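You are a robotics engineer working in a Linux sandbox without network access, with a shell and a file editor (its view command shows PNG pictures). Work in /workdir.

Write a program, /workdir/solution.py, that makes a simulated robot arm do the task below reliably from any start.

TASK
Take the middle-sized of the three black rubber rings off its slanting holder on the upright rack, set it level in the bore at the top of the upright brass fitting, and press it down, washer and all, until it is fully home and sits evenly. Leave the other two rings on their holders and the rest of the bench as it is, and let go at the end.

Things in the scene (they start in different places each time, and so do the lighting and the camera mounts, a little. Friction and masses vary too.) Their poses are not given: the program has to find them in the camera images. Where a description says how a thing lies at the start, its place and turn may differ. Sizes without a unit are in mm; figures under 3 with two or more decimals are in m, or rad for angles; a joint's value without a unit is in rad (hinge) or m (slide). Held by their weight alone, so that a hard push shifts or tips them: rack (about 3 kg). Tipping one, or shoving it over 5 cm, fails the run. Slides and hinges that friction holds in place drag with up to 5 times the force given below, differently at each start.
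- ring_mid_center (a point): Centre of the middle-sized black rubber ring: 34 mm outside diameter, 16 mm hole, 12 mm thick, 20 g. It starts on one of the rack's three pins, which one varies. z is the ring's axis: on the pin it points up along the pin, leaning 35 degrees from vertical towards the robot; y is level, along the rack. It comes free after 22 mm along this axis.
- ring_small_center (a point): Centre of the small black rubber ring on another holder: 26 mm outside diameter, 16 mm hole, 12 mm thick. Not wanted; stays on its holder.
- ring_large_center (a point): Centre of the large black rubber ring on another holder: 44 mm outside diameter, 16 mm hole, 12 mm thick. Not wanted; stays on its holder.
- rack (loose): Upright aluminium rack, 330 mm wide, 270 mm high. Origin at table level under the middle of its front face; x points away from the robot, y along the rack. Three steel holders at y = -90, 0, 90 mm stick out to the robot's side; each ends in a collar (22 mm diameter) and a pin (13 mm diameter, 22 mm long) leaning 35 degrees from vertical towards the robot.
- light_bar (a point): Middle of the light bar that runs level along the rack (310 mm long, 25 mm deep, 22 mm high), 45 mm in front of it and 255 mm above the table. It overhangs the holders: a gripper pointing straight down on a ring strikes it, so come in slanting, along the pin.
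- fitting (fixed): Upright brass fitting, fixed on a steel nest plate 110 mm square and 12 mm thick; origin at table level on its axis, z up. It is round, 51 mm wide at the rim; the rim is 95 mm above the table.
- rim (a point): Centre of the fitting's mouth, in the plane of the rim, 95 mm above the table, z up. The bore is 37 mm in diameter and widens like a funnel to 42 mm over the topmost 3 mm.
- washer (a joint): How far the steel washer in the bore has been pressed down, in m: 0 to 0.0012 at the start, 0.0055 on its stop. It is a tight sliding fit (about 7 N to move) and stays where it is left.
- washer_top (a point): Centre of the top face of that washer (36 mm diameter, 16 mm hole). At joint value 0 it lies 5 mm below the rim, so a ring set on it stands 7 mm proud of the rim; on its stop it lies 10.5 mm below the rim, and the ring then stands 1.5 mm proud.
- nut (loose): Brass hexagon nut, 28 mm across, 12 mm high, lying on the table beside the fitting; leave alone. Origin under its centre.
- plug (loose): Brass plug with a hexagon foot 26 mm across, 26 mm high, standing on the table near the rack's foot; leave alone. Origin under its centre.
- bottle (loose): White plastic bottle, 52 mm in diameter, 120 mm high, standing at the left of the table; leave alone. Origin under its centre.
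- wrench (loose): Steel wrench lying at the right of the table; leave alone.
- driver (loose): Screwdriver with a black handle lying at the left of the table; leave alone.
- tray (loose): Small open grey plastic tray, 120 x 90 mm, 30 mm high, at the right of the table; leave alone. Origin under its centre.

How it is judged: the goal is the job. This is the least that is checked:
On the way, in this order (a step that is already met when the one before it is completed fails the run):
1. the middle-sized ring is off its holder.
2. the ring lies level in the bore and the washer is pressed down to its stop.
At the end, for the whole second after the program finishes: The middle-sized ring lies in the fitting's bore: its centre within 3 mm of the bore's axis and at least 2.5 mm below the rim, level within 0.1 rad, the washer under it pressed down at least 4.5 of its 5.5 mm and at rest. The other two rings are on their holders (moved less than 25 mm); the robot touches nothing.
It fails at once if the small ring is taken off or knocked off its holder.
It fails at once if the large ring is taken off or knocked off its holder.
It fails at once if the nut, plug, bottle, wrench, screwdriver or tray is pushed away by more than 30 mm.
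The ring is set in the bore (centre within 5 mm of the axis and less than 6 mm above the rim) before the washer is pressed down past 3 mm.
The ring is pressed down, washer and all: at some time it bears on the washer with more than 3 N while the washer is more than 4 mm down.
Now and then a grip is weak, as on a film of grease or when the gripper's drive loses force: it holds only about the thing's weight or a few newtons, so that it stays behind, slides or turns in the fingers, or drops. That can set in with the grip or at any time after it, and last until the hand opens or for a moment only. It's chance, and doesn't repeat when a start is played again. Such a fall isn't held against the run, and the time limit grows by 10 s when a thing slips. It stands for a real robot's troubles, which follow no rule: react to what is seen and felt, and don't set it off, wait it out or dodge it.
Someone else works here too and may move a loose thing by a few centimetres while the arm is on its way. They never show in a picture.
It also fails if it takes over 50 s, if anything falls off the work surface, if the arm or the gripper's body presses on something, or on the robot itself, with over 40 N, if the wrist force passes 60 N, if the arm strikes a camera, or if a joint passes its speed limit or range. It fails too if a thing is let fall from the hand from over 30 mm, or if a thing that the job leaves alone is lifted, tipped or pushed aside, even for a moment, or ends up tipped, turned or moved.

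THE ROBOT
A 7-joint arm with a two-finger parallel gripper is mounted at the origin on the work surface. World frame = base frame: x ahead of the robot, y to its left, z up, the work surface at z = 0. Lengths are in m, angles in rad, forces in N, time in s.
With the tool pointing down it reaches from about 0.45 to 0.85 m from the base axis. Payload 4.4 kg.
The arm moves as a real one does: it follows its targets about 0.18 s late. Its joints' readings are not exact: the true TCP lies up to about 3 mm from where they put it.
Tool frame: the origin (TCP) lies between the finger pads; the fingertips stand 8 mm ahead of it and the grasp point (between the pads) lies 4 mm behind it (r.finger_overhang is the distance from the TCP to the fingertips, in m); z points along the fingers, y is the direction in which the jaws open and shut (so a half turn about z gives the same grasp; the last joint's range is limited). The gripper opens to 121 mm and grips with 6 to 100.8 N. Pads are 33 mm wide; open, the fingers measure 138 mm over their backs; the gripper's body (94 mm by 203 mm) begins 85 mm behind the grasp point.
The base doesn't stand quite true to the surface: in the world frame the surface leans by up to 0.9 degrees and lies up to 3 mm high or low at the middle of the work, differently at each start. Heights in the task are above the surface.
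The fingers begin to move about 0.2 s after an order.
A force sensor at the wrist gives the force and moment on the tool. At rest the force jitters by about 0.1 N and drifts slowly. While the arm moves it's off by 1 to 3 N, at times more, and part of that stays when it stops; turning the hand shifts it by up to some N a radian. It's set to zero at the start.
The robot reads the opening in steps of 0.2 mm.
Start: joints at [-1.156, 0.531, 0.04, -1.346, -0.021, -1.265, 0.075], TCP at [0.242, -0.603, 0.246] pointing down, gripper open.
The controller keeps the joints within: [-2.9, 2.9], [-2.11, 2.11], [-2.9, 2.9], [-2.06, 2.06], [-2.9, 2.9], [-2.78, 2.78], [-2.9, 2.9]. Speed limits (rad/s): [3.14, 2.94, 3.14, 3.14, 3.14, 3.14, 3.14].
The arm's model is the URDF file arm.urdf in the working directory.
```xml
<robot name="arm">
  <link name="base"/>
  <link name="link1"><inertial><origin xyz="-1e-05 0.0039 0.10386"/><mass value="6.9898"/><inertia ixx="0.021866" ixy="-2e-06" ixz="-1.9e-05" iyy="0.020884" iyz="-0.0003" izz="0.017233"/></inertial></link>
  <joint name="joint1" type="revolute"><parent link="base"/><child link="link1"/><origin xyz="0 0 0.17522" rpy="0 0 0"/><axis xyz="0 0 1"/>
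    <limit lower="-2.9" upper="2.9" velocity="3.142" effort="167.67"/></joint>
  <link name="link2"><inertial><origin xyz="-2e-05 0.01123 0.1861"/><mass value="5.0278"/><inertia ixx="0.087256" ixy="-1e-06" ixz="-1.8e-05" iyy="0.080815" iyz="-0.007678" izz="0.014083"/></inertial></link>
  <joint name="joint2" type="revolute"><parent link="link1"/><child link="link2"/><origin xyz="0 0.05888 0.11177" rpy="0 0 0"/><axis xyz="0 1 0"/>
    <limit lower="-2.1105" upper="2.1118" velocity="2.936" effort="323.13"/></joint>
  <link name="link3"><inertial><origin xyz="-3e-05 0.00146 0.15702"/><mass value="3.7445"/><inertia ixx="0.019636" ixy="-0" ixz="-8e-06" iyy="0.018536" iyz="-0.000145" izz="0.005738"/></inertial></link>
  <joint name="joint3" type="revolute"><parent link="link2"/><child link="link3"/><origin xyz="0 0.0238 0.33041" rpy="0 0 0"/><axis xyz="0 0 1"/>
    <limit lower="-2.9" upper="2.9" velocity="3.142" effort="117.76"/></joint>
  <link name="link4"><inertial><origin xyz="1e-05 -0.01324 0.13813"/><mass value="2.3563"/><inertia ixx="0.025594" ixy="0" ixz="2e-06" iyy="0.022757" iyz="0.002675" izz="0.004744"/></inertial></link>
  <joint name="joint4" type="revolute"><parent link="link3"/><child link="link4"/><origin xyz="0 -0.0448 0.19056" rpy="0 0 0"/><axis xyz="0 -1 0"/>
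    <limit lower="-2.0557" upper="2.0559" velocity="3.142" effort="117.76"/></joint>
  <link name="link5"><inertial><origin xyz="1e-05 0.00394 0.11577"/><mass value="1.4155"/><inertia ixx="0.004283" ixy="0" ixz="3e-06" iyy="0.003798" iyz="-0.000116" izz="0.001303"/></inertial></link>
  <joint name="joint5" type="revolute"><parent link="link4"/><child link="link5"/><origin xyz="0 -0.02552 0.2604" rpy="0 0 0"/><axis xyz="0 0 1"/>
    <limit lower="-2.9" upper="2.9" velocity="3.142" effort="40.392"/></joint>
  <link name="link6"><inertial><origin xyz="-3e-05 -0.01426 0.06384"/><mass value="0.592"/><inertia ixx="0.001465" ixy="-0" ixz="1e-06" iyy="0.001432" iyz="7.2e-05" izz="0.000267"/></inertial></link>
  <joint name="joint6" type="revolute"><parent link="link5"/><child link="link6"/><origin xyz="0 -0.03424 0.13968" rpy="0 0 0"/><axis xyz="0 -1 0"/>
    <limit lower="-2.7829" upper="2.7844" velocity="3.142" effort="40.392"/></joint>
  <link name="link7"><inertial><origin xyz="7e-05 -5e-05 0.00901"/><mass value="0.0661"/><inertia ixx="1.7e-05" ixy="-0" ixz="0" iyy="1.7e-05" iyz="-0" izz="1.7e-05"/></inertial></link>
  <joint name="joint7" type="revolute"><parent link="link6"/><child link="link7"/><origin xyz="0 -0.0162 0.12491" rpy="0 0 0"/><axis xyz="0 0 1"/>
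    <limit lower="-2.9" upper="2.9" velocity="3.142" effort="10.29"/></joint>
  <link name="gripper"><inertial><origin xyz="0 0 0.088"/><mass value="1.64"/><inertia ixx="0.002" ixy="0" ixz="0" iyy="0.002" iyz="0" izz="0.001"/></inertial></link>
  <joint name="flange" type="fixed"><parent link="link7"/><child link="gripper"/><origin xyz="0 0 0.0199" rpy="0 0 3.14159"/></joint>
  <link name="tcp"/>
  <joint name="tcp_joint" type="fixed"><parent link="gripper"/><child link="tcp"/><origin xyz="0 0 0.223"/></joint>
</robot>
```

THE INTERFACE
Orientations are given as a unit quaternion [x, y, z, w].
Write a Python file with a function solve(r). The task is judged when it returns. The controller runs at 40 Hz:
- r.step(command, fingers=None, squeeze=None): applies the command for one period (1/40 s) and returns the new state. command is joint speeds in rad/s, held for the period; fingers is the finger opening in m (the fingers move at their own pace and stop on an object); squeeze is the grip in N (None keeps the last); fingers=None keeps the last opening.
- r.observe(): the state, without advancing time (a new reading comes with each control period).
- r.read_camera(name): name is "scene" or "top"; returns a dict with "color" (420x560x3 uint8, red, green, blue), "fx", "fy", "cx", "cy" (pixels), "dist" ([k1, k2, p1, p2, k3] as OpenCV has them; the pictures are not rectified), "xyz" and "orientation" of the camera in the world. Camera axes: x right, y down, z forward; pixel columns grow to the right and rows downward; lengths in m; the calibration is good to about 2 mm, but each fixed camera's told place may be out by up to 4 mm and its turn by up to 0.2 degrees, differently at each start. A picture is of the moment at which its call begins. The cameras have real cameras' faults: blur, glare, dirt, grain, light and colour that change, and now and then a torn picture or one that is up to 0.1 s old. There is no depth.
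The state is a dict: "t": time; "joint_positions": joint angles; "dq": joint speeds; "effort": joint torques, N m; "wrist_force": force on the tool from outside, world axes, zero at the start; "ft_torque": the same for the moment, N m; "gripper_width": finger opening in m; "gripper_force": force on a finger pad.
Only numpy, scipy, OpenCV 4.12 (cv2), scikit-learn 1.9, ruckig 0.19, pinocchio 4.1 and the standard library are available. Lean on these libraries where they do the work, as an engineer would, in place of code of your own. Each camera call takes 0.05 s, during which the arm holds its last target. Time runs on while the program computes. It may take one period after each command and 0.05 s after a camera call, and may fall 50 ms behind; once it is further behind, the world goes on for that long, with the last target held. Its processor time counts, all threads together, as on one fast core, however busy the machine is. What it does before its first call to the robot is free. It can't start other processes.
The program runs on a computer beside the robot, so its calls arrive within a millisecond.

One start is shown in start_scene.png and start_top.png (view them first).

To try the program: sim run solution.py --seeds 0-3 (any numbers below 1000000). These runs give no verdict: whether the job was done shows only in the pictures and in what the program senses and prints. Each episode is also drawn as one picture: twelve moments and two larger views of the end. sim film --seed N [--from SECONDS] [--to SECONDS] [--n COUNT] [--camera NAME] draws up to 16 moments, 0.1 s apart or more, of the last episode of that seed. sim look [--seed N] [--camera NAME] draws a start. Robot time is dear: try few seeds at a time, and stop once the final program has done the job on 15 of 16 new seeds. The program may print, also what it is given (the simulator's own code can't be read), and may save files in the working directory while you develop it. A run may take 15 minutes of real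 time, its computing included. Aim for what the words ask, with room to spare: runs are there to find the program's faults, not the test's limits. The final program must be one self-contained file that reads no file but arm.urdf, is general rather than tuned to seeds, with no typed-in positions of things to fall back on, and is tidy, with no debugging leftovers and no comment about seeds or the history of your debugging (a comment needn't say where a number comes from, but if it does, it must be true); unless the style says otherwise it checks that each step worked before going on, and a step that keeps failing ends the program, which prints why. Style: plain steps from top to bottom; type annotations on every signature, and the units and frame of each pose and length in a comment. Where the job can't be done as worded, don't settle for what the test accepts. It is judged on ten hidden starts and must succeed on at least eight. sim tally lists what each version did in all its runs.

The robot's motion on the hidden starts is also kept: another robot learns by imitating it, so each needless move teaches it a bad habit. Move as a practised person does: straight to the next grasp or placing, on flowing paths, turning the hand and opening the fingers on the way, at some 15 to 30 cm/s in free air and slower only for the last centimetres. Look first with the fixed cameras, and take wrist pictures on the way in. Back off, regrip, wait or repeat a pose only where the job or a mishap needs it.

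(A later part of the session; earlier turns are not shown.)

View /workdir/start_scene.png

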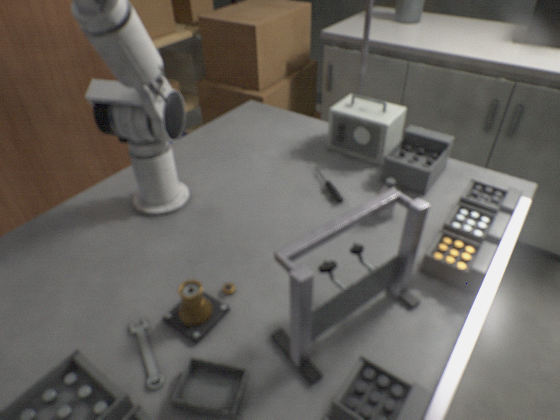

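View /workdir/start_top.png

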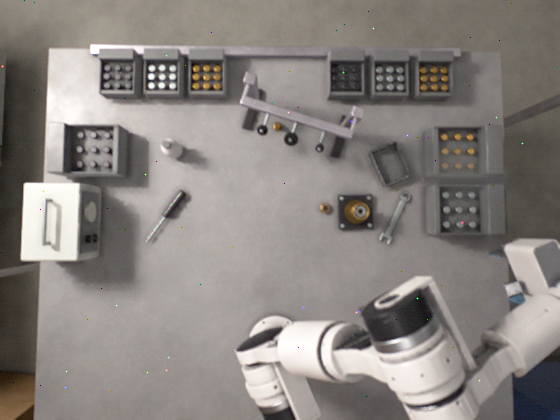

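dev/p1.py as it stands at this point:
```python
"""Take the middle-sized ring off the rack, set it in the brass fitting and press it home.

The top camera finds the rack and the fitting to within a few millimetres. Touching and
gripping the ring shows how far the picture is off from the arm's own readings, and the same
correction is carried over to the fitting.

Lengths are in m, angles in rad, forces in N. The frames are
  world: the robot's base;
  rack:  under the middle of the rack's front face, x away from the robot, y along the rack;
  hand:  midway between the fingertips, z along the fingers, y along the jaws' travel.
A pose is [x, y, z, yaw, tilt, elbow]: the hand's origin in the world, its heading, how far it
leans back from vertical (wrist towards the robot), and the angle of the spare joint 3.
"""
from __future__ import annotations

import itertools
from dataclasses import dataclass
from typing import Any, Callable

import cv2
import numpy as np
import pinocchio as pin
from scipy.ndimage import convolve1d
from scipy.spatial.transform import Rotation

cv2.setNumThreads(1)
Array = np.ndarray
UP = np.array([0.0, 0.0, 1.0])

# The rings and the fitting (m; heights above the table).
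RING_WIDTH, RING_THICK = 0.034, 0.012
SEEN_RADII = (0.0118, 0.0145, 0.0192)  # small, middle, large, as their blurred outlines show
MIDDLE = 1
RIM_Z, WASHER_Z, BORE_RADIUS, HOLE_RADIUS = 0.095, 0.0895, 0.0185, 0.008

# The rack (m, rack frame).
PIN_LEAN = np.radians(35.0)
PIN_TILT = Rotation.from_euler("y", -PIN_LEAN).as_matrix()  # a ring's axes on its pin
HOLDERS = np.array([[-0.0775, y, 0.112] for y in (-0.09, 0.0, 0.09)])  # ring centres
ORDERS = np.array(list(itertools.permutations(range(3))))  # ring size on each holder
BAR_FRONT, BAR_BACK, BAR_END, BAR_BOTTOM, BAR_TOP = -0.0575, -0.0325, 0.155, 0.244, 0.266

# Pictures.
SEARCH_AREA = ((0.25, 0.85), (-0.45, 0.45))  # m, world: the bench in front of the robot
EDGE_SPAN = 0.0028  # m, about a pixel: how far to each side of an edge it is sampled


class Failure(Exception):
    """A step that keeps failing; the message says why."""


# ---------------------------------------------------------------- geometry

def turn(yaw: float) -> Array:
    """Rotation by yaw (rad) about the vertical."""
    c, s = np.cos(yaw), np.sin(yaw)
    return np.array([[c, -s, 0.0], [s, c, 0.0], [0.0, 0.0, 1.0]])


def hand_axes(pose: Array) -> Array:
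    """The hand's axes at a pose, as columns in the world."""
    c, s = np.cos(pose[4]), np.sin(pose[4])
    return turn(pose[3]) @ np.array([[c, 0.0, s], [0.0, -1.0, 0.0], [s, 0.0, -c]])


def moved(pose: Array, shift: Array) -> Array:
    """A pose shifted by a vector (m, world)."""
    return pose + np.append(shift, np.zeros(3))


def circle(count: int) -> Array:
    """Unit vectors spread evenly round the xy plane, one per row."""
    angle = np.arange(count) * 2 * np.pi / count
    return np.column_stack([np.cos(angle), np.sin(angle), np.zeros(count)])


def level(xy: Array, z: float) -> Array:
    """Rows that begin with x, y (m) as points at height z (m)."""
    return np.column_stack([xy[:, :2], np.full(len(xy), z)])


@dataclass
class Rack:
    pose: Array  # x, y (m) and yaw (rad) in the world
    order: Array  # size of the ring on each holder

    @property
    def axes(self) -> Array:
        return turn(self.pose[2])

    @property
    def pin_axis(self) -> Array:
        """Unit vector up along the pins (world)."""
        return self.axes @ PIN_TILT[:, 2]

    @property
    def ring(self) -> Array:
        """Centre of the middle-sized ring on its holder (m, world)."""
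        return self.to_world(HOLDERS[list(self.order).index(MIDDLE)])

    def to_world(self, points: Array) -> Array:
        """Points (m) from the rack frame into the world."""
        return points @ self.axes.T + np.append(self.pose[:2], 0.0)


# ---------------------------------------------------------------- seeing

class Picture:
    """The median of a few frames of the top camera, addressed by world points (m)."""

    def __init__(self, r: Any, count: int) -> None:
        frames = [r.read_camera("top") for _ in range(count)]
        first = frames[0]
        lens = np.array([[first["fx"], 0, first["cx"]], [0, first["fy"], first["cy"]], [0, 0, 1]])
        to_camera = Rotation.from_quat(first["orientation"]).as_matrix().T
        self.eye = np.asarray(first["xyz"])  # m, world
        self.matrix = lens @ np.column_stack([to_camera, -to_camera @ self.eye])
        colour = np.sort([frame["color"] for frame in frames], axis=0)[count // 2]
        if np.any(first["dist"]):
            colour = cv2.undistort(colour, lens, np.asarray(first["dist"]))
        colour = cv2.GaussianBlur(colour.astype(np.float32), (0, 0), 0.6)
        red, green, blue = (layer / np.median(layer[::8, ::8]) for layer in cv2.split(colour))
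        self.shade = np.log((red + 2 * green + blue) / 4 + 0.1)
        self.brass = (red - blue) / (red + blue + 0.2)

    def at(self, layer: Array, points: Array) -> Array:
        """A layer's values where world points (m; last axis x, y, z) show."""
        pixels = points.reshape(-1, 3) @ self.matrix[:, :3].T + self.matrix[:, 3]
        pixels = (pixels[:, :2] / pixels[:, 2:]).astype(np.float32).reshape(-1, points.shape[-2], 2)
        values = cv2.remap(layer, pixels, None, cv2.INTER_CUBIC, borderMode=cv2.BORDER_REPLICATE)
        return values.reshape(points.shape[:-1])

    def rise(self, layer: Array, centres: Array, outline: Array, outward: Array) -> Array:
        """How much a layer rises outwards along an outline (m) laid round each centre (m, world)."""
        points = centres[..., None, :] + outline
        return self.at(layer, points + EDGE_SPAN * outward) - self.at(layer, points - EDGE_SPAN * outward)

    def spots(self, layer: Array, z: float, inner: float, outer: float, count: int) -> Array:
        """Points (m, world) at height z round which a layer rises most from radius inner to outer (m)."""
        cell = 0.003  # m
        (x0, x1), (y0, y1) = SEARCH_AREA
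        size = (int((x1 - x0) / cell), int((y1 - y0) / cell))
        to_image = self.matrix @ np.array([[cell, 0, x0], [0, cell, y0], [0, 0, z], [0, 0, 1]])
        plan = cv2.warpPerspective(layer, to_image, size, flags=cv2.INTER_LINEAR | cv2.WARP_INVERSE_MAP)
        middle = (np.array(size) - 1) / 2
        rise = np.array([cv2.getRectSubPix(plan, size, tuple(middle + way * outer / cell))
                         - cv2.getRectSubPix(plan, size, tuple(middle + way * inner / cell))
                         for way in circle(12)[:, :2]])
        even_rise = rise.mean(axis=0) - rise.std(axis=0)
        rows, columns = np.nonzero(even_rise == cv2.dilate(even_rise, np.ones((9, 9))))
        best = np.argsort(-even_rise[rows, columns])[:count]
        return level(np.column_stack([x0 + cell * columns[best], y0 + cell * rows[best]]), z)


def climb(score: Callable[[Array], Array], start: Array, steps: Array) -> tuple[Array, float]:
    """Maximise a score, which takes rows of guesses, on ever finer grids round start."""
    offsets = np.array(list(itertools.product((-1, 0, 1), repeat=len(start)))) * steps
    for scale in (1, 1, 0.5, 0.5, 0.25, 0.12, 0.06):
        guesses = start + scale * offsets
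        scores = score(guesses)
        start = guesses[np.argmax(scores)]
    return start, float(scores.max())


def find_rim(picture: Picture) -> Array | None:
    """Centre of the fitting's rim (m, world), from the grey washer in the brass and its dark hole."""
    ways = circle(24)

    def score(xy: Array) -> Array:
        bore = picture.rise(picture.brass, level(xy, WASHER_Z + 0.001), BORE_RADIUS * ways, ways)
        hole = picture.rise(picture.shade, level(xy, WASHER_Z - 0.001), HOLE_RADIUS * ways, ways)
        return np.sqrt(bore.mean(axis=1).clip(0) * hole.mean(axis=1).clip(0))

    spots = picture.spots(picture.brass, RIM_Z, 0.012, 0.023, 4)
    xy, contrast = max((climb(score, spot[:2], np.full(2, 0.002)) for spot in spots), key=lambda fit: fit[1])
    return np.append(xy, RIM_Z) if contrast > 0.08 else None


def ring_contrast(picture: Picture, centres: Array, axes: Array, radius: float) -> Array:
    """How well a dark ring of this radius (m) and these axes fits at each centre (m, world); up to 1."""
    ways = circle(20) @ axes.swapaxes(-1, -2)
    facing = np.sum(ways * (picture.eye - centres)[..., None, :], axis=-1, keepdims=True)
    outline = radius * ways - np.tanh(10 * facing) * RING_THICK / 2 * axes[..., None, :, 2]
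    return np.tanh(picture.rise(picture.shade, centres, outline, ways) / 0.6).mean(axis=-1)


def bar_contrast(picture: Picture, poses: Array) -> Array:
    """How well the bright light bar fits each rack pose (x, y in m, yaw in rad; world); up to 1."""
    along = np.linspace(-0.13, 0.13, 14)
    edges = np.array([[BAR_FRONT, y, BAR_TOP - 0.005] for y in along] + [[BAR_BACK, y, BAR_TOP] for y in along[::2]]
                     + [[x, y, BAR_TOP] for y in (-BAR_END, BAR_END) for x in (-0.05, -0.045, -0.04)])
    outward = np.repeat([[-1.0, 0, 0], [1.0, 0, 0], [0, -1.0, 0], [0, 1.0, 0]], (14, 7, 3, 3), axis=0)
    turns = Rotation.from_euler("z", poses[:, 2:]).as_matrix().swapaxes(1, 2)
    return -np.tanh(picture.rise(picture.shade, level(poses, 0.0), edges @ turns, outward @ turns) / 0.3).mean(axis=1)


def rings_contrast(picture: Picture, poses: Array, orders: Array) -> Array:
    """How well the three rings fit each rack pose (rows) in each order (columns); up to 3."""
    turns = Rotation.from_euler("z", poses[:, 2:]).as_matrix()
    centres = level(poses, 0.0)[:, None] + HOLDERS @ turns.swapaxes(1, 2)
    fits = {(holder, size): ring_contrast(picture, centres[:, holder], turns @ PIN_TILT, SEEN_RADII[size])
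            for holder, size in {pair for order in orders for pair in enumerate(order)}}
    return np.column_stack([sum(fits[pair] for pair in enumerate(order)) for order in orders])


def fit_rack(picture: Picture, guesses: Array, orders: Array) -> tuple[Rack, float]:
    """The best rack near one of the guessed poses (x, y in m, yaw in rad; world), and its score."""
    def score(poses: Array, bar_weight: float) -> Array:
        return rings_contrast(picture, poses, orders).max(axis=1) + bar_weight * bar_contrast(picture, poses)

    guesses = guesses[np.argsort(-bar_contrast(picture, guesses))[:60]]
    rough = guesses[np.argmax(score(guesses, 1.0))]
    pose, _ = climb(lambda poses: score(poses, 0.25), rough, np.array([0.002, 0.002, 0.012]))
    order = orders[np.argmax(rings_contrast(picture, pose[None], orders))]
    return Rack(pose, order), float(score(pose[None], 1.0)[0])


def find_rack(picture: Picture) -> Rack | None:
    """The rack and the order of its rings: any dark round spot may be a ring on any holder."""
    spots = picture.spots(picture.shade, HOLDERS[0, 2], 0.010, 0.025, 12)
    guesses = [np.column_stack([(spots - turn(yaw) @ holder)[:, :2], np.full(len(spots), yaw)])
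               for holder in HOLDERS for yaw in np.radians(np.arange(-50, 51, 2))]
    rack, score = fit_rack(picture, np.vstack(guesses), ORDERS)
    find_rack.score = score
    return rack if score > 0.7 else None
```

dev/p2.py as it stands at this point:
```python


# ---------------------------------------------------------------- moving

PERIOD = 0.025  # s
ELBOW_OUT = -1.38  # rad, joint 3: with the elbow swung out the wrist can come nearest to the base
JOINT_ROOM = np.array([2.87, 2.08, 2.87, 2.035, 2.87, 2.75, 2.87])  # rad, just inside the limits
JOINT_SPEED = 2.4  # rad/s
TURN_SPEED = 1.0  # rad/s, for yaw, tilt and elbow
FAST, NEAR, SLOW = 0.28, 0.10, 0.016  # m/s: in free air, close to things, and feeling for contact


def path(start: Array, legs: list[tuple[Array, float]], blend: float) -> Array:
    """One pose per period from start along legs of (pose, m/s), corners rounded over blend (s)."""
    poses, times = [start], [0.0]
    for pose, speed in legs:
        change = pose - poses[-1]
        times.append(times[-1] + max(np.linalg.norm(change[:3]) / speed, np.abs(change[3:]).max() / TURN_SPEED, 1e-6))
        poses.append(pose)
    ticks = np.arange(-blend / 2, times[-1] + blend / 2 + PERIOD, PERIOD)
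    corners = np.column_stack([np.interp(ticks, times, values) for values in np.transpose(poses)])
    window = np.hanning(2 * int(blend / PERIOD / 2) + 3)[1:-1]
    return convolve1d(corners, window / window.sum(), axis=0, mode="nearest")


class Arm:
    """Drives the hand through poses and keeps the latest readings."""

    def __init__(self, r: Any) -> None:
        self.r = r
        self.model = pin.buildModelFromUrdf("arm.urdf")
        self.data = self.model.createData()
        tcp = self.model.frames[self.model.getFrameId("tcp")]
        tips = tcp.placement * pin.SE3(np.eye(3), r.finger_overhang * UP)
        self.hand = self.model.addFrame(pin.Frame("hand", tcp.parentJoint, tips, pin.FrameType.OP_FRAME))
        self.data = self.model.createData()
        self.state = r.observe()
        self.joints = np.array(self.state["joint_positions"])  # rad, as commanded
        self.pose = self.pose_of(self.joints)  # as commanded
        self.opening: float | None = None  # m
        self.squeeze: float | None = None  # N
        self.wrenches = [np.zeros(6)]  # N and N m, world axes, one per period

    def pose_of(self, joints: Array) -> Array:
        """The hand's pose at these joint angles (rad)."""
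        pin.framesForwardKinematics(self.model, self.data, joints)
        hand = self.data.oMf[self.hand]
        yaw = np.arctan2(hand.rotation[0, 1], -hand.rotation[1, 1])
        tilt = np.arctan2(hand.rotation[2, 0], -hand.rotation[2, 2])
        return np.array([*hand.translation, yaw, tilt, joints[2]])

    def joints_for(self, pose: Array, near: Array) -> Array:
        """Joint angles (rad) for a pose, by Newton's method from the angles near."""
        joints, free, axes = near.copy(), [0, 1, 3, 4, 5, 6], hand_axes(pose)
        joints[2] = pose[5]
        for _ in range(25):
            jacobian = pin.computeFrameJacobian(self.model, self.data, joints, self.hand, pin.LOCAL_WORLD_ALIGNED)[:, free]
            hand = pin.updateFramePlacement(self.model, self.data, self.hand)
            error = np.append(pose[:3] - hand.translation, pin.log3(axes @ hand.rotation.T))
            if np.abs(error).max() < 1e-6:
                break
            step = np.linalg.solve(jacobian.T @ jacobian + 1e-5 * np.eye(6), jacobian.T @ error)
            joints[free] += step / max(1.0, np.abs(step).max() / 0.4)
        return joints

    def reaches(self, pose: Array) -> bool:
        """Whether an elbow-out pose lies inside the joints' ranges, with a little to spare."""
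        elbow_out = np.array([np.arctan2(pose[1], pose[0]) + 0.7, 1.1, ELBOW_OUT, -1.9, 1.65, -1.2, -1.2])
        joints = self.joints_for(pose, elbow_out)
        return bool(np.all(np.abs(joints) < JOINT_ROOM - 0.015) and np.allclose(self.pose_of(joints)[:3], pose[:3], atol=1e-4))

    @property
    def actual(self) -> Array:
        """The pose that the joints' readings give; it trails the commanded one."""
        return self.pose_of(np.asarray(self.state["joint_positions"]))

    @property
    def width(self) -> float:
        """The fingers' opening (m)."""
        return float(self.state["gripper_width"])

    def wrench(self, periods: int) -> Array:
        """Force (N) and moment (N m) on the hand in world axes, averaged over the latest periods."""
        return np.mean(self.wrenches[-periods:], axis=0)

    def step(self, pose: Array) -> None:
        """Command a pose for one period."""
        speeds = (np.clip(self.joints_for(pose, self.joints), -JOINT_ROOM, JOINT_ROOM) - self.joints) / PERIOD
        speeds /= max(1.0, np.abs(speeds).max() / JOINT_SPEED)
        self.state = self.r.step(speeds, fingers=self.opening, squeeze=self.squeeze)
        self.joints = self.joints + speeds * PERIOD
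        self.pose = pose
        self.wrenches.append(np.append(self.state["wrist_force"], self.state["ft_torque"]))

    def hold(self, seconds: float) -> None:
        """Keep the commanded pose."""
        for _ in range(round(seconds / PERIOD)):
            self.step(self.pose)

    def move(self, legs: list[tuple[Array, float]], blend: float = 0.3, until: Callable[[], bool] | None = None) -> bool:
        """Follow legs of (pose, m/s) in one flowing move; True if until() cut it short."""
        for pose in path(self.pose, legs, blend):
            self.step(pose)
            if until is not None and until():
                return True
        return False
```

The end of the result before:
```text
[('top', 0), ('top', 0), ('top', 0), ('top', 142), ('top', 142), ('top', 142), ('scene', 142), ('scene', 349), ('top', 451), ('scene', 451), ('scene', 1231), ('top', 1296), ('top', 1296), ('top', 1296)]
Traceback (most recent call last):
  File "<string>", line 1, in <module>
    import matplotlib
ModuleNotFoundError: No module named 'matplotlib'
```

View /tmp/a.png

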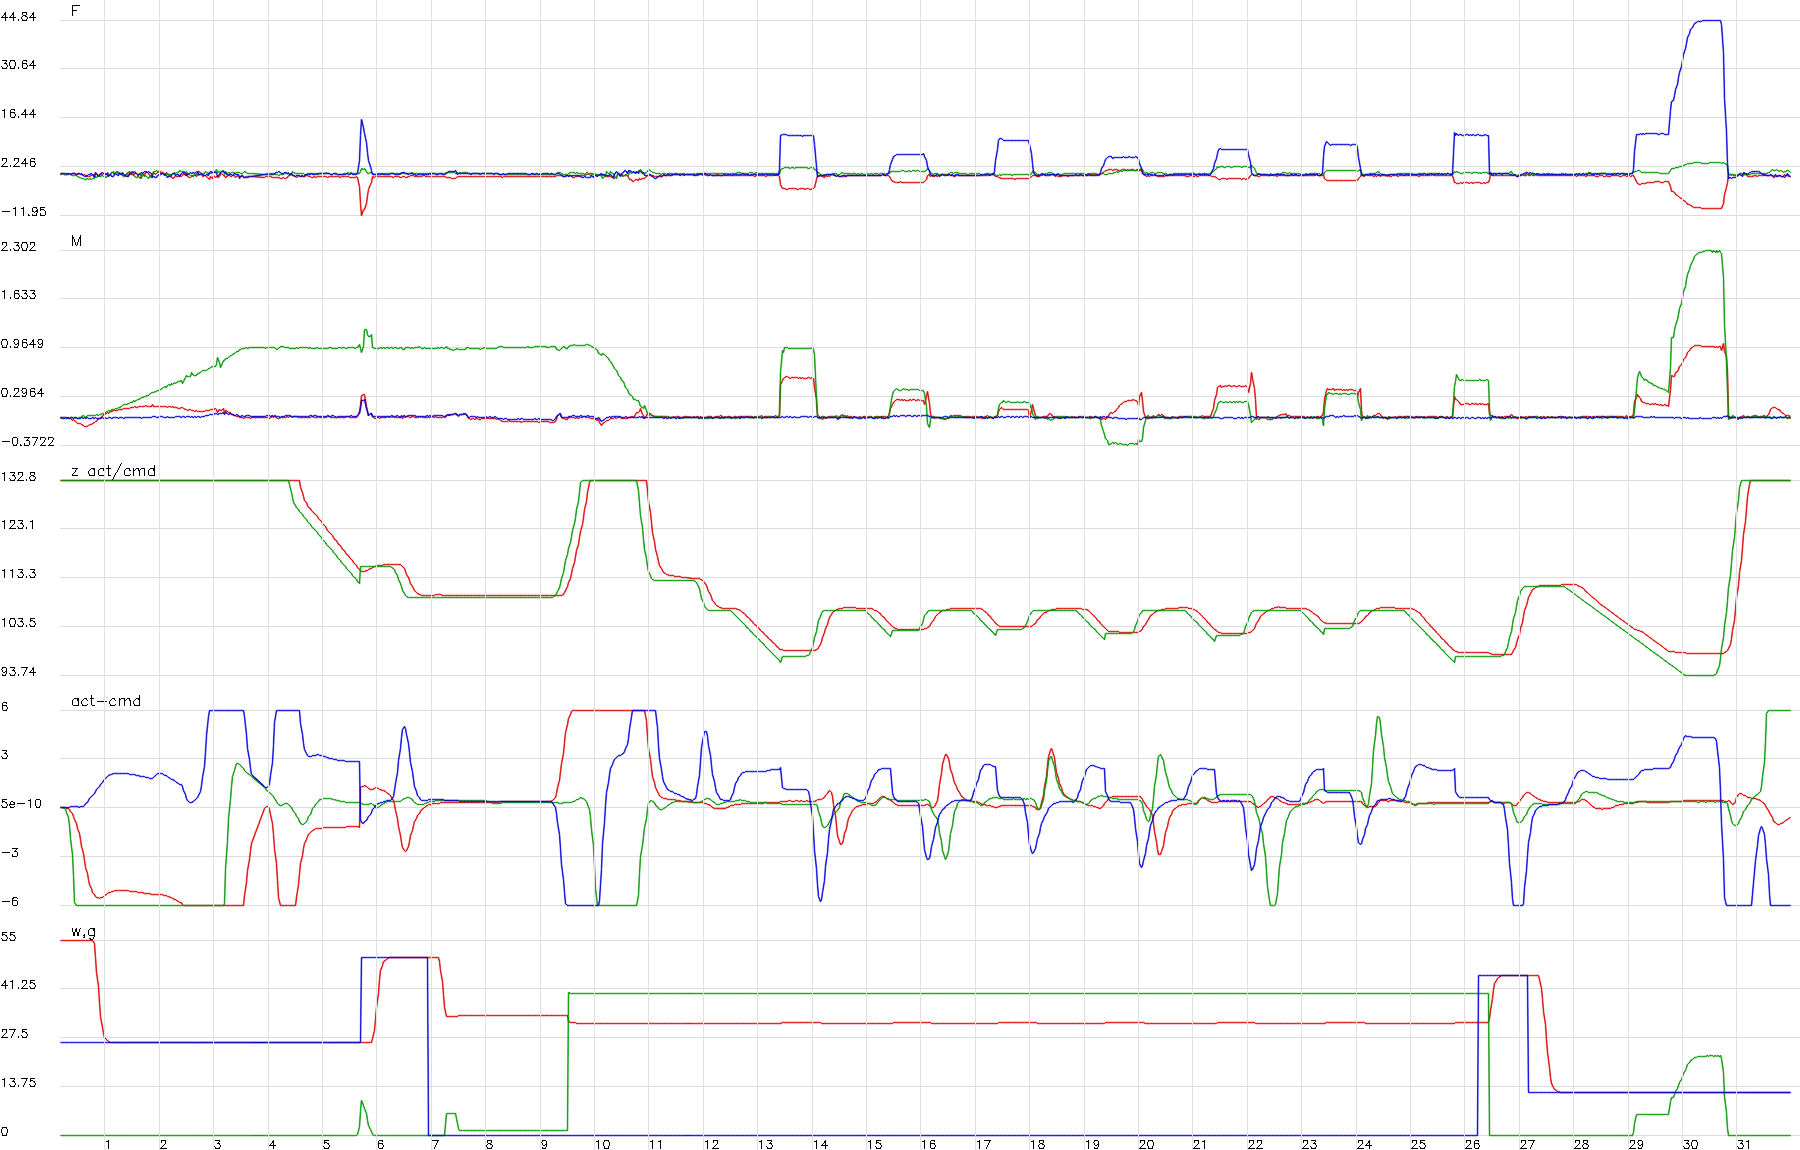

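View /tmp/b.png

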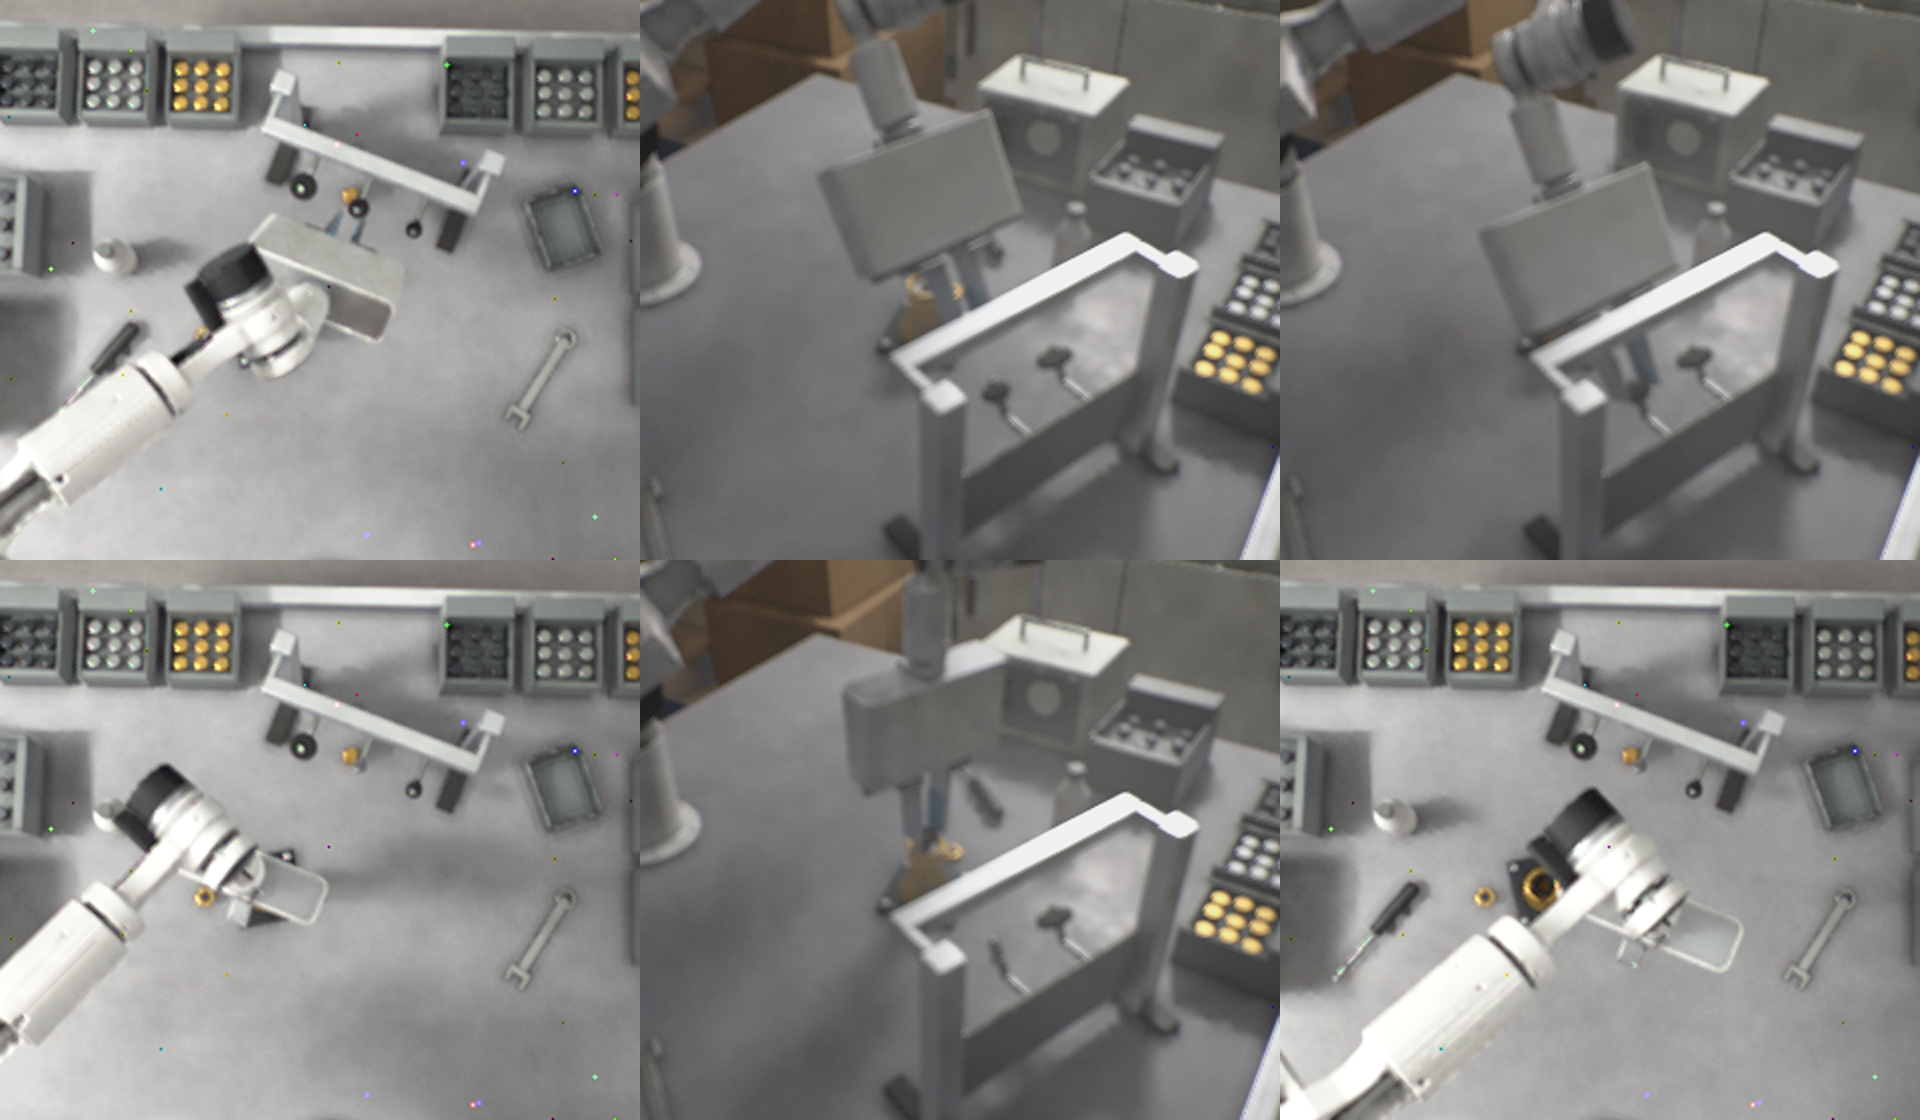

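```bash
cd /workdir/dev; python - <<'E'
s=open('p1.py').read()
s=s.replace('''def find_rack(picture: Picture) -> Rack | None:
    """The rack and the order of its rings: any dark round spot may be a ring on any holder."""''','''def find_rack(picture: Picture, orders: Array) -> Rack | None:
    """The rack, with its rings in one of these orders: any dark round spot may be any ring."""''').replace("np.vstack(guesses), ORDERS)\n    find_rack.score = score\n","np.vstack(guesses), orders)\n")
s=s.replace('''    def to_world(self''','''    def gap(self, poses: Array) -> float:
        """Least distance (m) between the rack's frame or holders and the gripper at any of the poses."""
        points, gaps = self.to_world(RACK_POINTS), []
        for pose in poses:
            local = (points - pose[:3]) @ hand_axes(pose)
            gaps += [np.linalg.norm((np.abs(local - centre) - half).clip(0), axis=1).min() for centre, half in GRIPPER_BOXES]
        return float(min(gaps))

    def to_world(self''')
s=s.replace('''
# Pictures.''','''RACK_POINTS = np.array(  # what the gripper could strike: the light bar, the posts, the other rings
    [[BAR_FRONT, y, z] for y in np.linspace(-BAR_END, BAR_END, 17) for z in (BAR_BOTTOM, BAR_TOP)]
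    + [[x, y, z] for x in (-0.03, 0.0, 0.03) for y in (-0.165, 0.165) for z in np.linspace(0.03, 0.27, 9)]
    + [[-0.095, y, z] for y in np.linspace(-0.11, 0.11, 9) for z in (0.1, 0.125)])

# The gripper (m, hand frame): centre and half sizes of the body and of the part-open fingers.
GRIPPER_BOXES = (((0, 0, -0.165), (0.047, 0.102, 0.068)), ((0, 0, -0.05), (0.017, 0.04, 0.05)))
SENSOR_LEVER = 0.24  # m, from the force sensor down to the underside of a held ring

# Pictures.''')
open('p1.py','w').write(s)
s=open('p2.py').read()
s=s[:s.index('    def move(')]+'''    def follow(self, poses: Array, until: Callable[[], bool] | None = None) -> bool:
        """Command one pose per period; True if until() cut that short."""
        for pose in poses:
            self.step(pose)
            if until is not None and until():
                return True
        return False

    def move(self, legs: list[Leg], blend: float = 0.3) -> None:
        """Go along legs of (pose, m/s) in one flowing move."""
        self.follow(path(self.pose, legs, blend))

    def bumped(self) -> bool:
        """Whether the force has just jumped by more than its drift in motion explains."""
        return bool(np.linalg.norm((self.wrench(1) - np.mean(self.wrenches[-12:-4], axis=0))[:3]) > CONTACT_FORCE)

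    def holds_ring(self) -> bool:
        """Whether the opening is that of the middle-sized ring, which gives a little when squeezed."""
        return 0.028 < self.width < 0.037
'''
s=s.replace("legs: list[tuple[Array, float]]","legs: list[Leg]").replace("\n\ndef path(","CONTACT_FORCE = 5.0  # N\nLeg = tuple[Array, float]  # a pose and the speed (m/s) of the way there\n\n\ndef path(",1).replace("contact\n\nCONTACT","contact\nCONTACT")
s=s.replace("        self.data = self.model.createData()\n        tcp","        tcp").replace("self.wrenches = [np.zeros(6)]","self.wrenches = [np.zeros(6)] * 12")
open('p2.py','w').write(s)
E
cat > p3.py <<'E'


# ---------------------------------------------------------------- the steps

TRIES = 4
FEELING_OPENING = 0.027  # m: the fingertips pass either side of the pin and meet the ring's face
WIDE_OPENING = 0.050  # m
PRESSING_OPENING = 0.008  # m
GRIP_DEPTH = 0.006  # m: only the ring's top half is held, so that the rest can enter the bore
LOOK_DISTANCE = 0.075  # m from the ring, where the hand does not yet hide it from the camera
LIGHT_SQUEEZE, FIRM_SQUEEZE = 6.0, 35.0  # N
SEATING_FORCE, PRESSING_FORCE = 6.0, 39.0  # N


@dataclass
class Grasp:
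    ring_tilt: float  # rad: the ring lies level when the hand's tilt is this
    ring_offset: Array  # m, hand frame: the centre of the ring's top face
    correction: Array  # m, world: where the ring was felt, less where it was seen


def survey(r: Any) -> tuple[Rack, Array]:
    """The rack and the centre of the fitting's rim (m, world)."""
    for _ in range(TRIES):
        picture = Picture(r, 3)
        rack, rim = find_rack(picture, ORDERS), find_rim(picture)
        if rack is not None and rim is not None:
            return rack, rim
    raise Failure("the top camera does not show the " + ("rack" if rack is None else "fitting"))


def facing_pose(arm: Arm, rack: Rack) -> tuple[Array, Array]:
    """The pose with the fingertips on the ring's face, and that face's centre (m, world).

    The hand points along the pin if the elbow allows it. Nearer the base it stands as much
    steeper as it must, and holds the ring further forward to keep clear of the light bar.
    """
    face = rack.ring + RING_THICK / 2 * rack.pin_axis
    for tilt in np.radians(np.arange(35, 13, -1)):
        pose = np.array([*face, rack.pose[2], tilt, ELBOW_OUT])
        pose = moved(pose, -0.018 * (PIN_LEAN - tilt) * rack.axes @ PIN_TILT[:, 0])
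        if all(arm.reaches(moved(pose, along * rack.pin_axis)) for along in (-0.012, 0.06)):
            return pose, face
    raise Failure("the ring is out of the arm's reach")


def way_in(arm: Arm, target: Array, axis: Array) -> Array:
    """Poses from here down along the axis (world) onto the target pose, ending in a slow feel past it."""
    legs = [(moved(target, 0.05 * axis), 0.2), (moved(target, 0.011 * axis), NEAR), (moved(target, -0.012 * axis), SLOW)]
    if np.linalg.norm((target - arm.pose)[:3]) < 0.11:
        return path(arm.pose, legs, 0.4)
    above = moved(target, 0.13 * axis)
    above[4] *= 0.7
    midway = arm.pose + 0.65 * (above - arm.pose)
    midway[4:] = 0.3 * above[4], ELBOW_OUT  # the elbow must be out before the hand can lean far
    return path(arm.pose, [(midway, FAST), (above, FAST), *legs], 0.6)


def touch_ring(arm: Arm, rack: Rack) -> tuple[Rack, Array, Array]:
    """Come in along the pin until the fingertips meet the ring.

    Returns the rack as last seen, the pose at the touch, and the ring's face as seen (m, world).
    """
    arm.opening, arm.squeeze = FEELING_OPENING, LIGHT_SQUEEZE
    for _ in range(TRIES):
        target, face = facing_pose(arm, rack)
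        poses = way_in(arm, target, rack.pin_axis)
        near = np.linalg.norm((poses - target)[:, :3], axis=1) < LOOK_DISTANCE - 0.02
        arm.follow(poses[~near])

        # The rack may have been shifted meanwhile.
        seen = find_rack(Picture(arm.r, 1), rack.order[None])
        if seen is None or np.linalg.norm(seen.ring - rack.ring) > 0.004:
            seen = find_rack(Picture(arm.r, 3), rack.order[None])
        if seen is not None and np.linalg.norm(seen.ring - rack.ring) > 0.004:
            print(f"the rack has moved by {1000 * np.linalg.norm(seen.ring - rack.ring):.0f} mm")
            rack = seen
            continue

        touched = arm.follow(poses[near], until=arm.bumped)
        along = (arm.actual - target)[:3] @ rack.pin_axis
        if touched and along < 0.016:
            return rack, moved(target, along * rack.pin_axis), face
        print("the fingertips did not meet the ring where it was seen")
        arm.pose = arm.actual
        arm.move([(moved(target, (LOOK_DISTANCE + 0.01) * rack.pin_axis), 0.15)])
        arm.hold(0.15)
    raise Failure("cannot find the ring on its holder by touch")


def close_on_ring(arm: Arm) -> bool:
    """Close lightly, give way to the finger that touches first, then squeeze. True if it is the ring."""
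    jaws = hand_axes(arm.pose)[:, 1]
    arm.opening, arm.squeeze = 0.0, LIGHT_SQUEEZE
    arm.hold(0.2)
    unloaded = arm.wrench(3)
    arm.hold(0.15)
    calm = 0
    for _ in range(60):
        push = (arm.wrench(2) - unloaded)[:3] @ jaws
        calm = calm + 1 if abs(push) < 1.5 else 0
        if calm == 3:
            break
        arm.step(arm.pose if calm else moved(arm.pose, np.sign(push) * 0.008 * PERIOD * jaws))
    if not arm.holds_ring():
        return False
    arm.squeeze = FIRM_SQUEEZE
    arm.hold(0.15)
    return True


def take_from_holder(arm: Arm, rack: Rack) -> tuple[Rack, Grasp]:
    """Grip the ring's top half on its pin. Returns the rack as last seen, and the grasp."""
    rack, touch, face = touch_ring(arm, rack)
    axis, target = rack.pin_axis, facing_pose(arm, rack)[0]
    slant = PIN_LEAN - touch[4]
    touch = moved(touch, -0.0105 * np.tan(slant) * axis)  # a slanting fingertip meets the ring's edge first
    for _ in range(2):
        arm.opening = WIDE_OPENING
        arm.step(moved(touch, (0.001 + 0.0105 * np.tan(slant)) * axis))
        arm.hold(0.2)
        arm.move([(moved(touch, -GRIP_DEPTH * axis), 0.04)], 0.15)
        if close_on_ring(arm):
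            correction = (arm.pose - target)[:3] + GRIP_DEPTH * axis
            offset = (face + correction - arm.pose[:3]) @ hand_axes(arm.pose)
            return rack, Grasp(-slant, offset, correction)
        if not 0.009 < arm.width < 0.016:
            break
        print("the fingertips met the pin's tip; going on down to the ring")
        touch = moved(arm.pose, (GRIP_DEPTH - 0.010) * axis)
    raise Failure(f"the fingers closed to {1000 * arm.width:.0f} mm, which is not the middle-sized ring")


def seating_pose(arm: Arm, rack: Rack, rim: Array, grasp: Grasp) -> Array:
    """The pose that rests the ring on the washer: level and not turned, unless the rack is in the way."""
    face = rim + grasp.correction * [1, 1, 0] + 0.0065 * UP
    for swing in np.radians([0, 15, -15, 30, -30, 50, -50, 70, -70, 90]):
        for spared in np.radians([0, 3, 6, 9]):
            pose = np.array([*face, arm.pose[3] + swing, min(0.0, grasp.ring_tilt + spared), ELBOW_OUT])
            pose = moved(pose, -hand_axes(pose) @ grasp.ring_offset)
            if rack.gap([pose, moved(pose, 0.04 * UP)]) > 0.012 and arm.reaches(pose):
                return pose
    raise Failure("there is no room for the gripper at the fitting")


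def carry(arm: Arm, rack: Rack, way_out: list[Leg], seat: Array) -> bool:
    """Carry the ring until it touches the fitting. False if it is lost on the way."""
    clear, above = way_out[-1][0], moved(seat, 0.05 * UP)
    detour = []
    if rack.gap(np.linspace(clear, above, 12)[3:]) < 0.012:  # go round the front of the rack's end
        front = rack.axes[:, 0]
        corner = moved(above, min(0.0, (rack.to_world(np.array([-0.16, 0, 0])) - above[:3]) @ front) * front)
        detour = [(moved(corner, 0.02 * UP), FAST)]
    descent = [(above, FAST), (moved(seat, 0.014 * UP), NEAR), (moved(seat, -0.012 * UP), SLOW)]
    poses = path(arm.pose, way_out + detour + descent, 0.35)
    near = np.linalg.norm((poses - seat)[:, :3], axis=1) < 0.02
    if not arm.follow(poses[~near], until=lambda: not arm.holds_ring()):
        if not arm.follow(poses[near], until=lambda: arm.bumped() or not arm.holds_ring()):
            raise Failure("the ring met nothing where the fitting was seen")
    return arm.holds_ring()


def seat_ring(arm: Arm) -> None:
    """Lean lightly on the ring and slide it away from the side that touches, until it sinks no further."""
    unloaded = np.mean(arm.wrenches[-10:-4], axis=0)
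    arm.pose = moved(arm.pose, (arm.actual[2] - arm.pose[2] - 0.0008) * UP)
    arm.hold(0.1)
    heights = []
    while len(heights) < 100 and (len(heights) < 16 or heights[-16] - heights[-1] > 0.0004):
        force, moment = np.split(arm.wrench(2) - unloaded, 2)
        moment = moment - np.cross(SENSOR_LEVER * hand_axes(arm.pose)[:, 2], force)
        contact = np.cross(UP, moment) / max(force[2], 3.0)  # m, from the ring's centre
        slide = -0.006 * contact / max(np.linalg.norm(contact), 0.012) + 0.0004 * force * [1, 1, 0]  # m/s
        sink = np.clip(0.0012 * (SEATING_FORCE - force[2]), -0.004, 0.007)  # m/s
        arm.step(moved(arm.pose, (slide - sink * UP) * PERIOD))
        heights.append(arm.actual[2])
E
cat > e2.py <<'E'

def solve(r):
    arm=Arm(r); rack,rim=survey(r)
    def mark(n): print(n,'t %.2f'%arm.state['t'],(arm.actual[:3]*1e3).round(1),'w %.1f'%(arm.width*1e3))
    rack,g=take_from_holder(arm,rack);mark('grasp');ax=rack.pin_axis
    print('tilt %.0f'%np.degrees(g.ring_tilt),'corr rack',(g.correction@rack.axes*1e3).round(1),(g.ring_offset*1e3).round(1))
    seat=seating_pose(arm,rack,rim,g)
    ok=carry(arm,rack,[(moved(arm.pose,.02*ax),.07),(moved(arm.pose,.055*ax),.15)],seat)
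    def rel(): return ((arm.actual-seat)[:3]@rack.axes*1e3).round(1)
    print(ok,'contact',rel(),arm.state['t']);seat_ring(arm);print('seated',rel(),arm.state['t'])
    zs=arm.actual[2];base=seat.copy();base[2]=zs;H=[]
    for off in [(.004,0),(0,.004),(-.004,0),(0,-.004)]:
        ff=moved(base,rack.axes@[*off,0])
        arm.move([(moved(arm.pose,[0,0,zs+.009-arm.pose[2]]),.05),(moved(ff,.009*UP),.03)],.1);arm.hold(.35);b=arm.wrench(4)
        arm.follow(path(arm.pose,[(moved(ff,-.002*UP),.01)],.1),until=lambda:(arm.wrench(1)-b)[2]>2);print(off,'contact',rel(),end=' ');t=arm.state['t'];H.append(rel()[2])
        arm.hold(.025);seat_ring(arm);print('seated',rel(),'%.2f'%(arm.state['t']-t))
    print('error est',(H[2]-H[0])/2.4,(H[3]-H[1])/2.4)
    arm.opening=.045;arm.hold(.25);p=moved(arm.pose,.014*UP);p[4]=0;arm.move([(p,.05)],.2);arm.opening=.008;arm.hold(.5);b=arm.wrench(4);mark('above')
    for i in range(120):
        f=(arm.wrench(1)-b)[2];arm.step(moved(arm.pose,-np.clip(.0003*(39-f),-.005,.012)*PERIOD*UP))
    print('pressed',rel())
    arm.move([(moved(arm.pose,.05*UP),.1)],.2)
E
cat p1.py p2.py p3.py e2.py log.py > run.py; cd ..; sim run dev/run.py --seeds 0,3,5
```

```text
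seed 0: ran (24.52 s)
  peaks (forces smoothed over 0.04 s; joint_speed as a share of its limit): {'wrist_N': 40.04, 'joint_speed': 0.37}
  printed:
    grasp t 6.17 [590.6 -22.6 112.1] w 32.2
    tilt -0 corr rack [ 0.2 -3.4 -0.2] [ 0. -0. -6.]
    True contact [0.2 0.1 3.7] 8.85
    seated [ 0.3 -0.7  3.5] 9.35
    (0.004, 0) contact [3.9 0.5 8.3] seated [ 3.7 -0.1  7.4] 0.52
    (0, 0.004) contact [-0.1  4.6  9.1] seated [-0.   4.4  8.9] 0.53
    (-0.004, 0) contact [-3.9  0.4  8.7] seated [-3.3  0.2  7.9] 0.52
    (0, -0.004) contact [ 0.2 -3.5  6.2] seated [ 1.  -3.1  3.3] 1.28
    error est 0.16666666666666607 -1.2083333333333333
    above t 19.50 [514.7 185.4 112.9] w 9.5
    pressed [ 1.3 -5.9  4.1]
    dev/logs/0.3871.pkl
seed 3: ran (24.65 s)
  peaks (forces smoothed over 0.04 s; joint_speed as a share of its limit): {'wrist_N': 39.72, 'joint_speed': 0.34}
  printed:
    grasp t 5.75 [ 530.9 -109.7  105.2] w 32.5
    tilt -10 corr rack [ 3.6  0.  -5.2] [ 2.1 -0.  -6.5]
    True contact [ 0.2  0.  -3.3] 8.7
    seated [ 0.1 -0.1 -3.2] 9.2
    (0.004, 0) contact [ 4.2  0.1 -0.6] seated [ 3.6 -0.1 -1.5] 0.53
    (0, 0.004) contact [ 0.1  4.3 -0.5] seated [ 0.3  3.7 -0.8] 0.53
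    (-0.004, 0) contact [-3.6  0.  -2.1] seated [-3.5 -0.3 -2.5] 0.53
    (0, -0.004) contact [ 0.2 -3.8 -1.6] seated [ 0.1 -3.6 -2.1] 0.53
    error est -0.625 -0.45833333333333337
    above t 19.62 [417.4 -63.2 107.7] w 9.5
    pressed [-0.1 -2.4 -3.2]
    dev/logs/0.3900.pkl
seed 5: ran (27.3 s)
  peaks (forces smoothed over 0.04 s; joint_speed as a share of its limit): {'wrist_N': 39.78, 'joint_speed': 0.42}
  printed:
    grasp t 6.40 [498.8 155.5 107.6] w 32.5
    tilt -7 corr rack [ 2.5  0.  -3.5] [ 1.5  0.  -6.2]
    True contact [0.3 0.1 0.5] 10.025
    seated [ 0.4 -1.2  0.5] 10.525
    (0.004, 0) contact [4.4 0.1 0.9] seated [ 4.2 -0.3  0.7] 0.53
    (0, 0.004) contact [0.4 4.3 1. ] seated [0.3 3.7 1. ] 0.53
    (-0.004, 0) contact [-3.6  0.   0.9] seated [-3.5 -0.6  0.5] 0.52
    (0, -0.004) contact [ 0.4 -3.9 -0.2] seated [-0.2 -4.2 -3.1] 0.95
    error est 0.0 -0.5
    above t 22.27 [ 439.8 -160.4  106.2] w 9.5
    pressed [-1.4 -5.2 -2.8]
    dev/logs/0.3969.pkl
seed 0 drawn, picture: /workdir/pics/film_12_0.png
seed 3 drawn, picture: /workdir/pics/film_12_3.png
seed 5 drawn, picture: /workdir/pics/film_12_5.png
3 run
```

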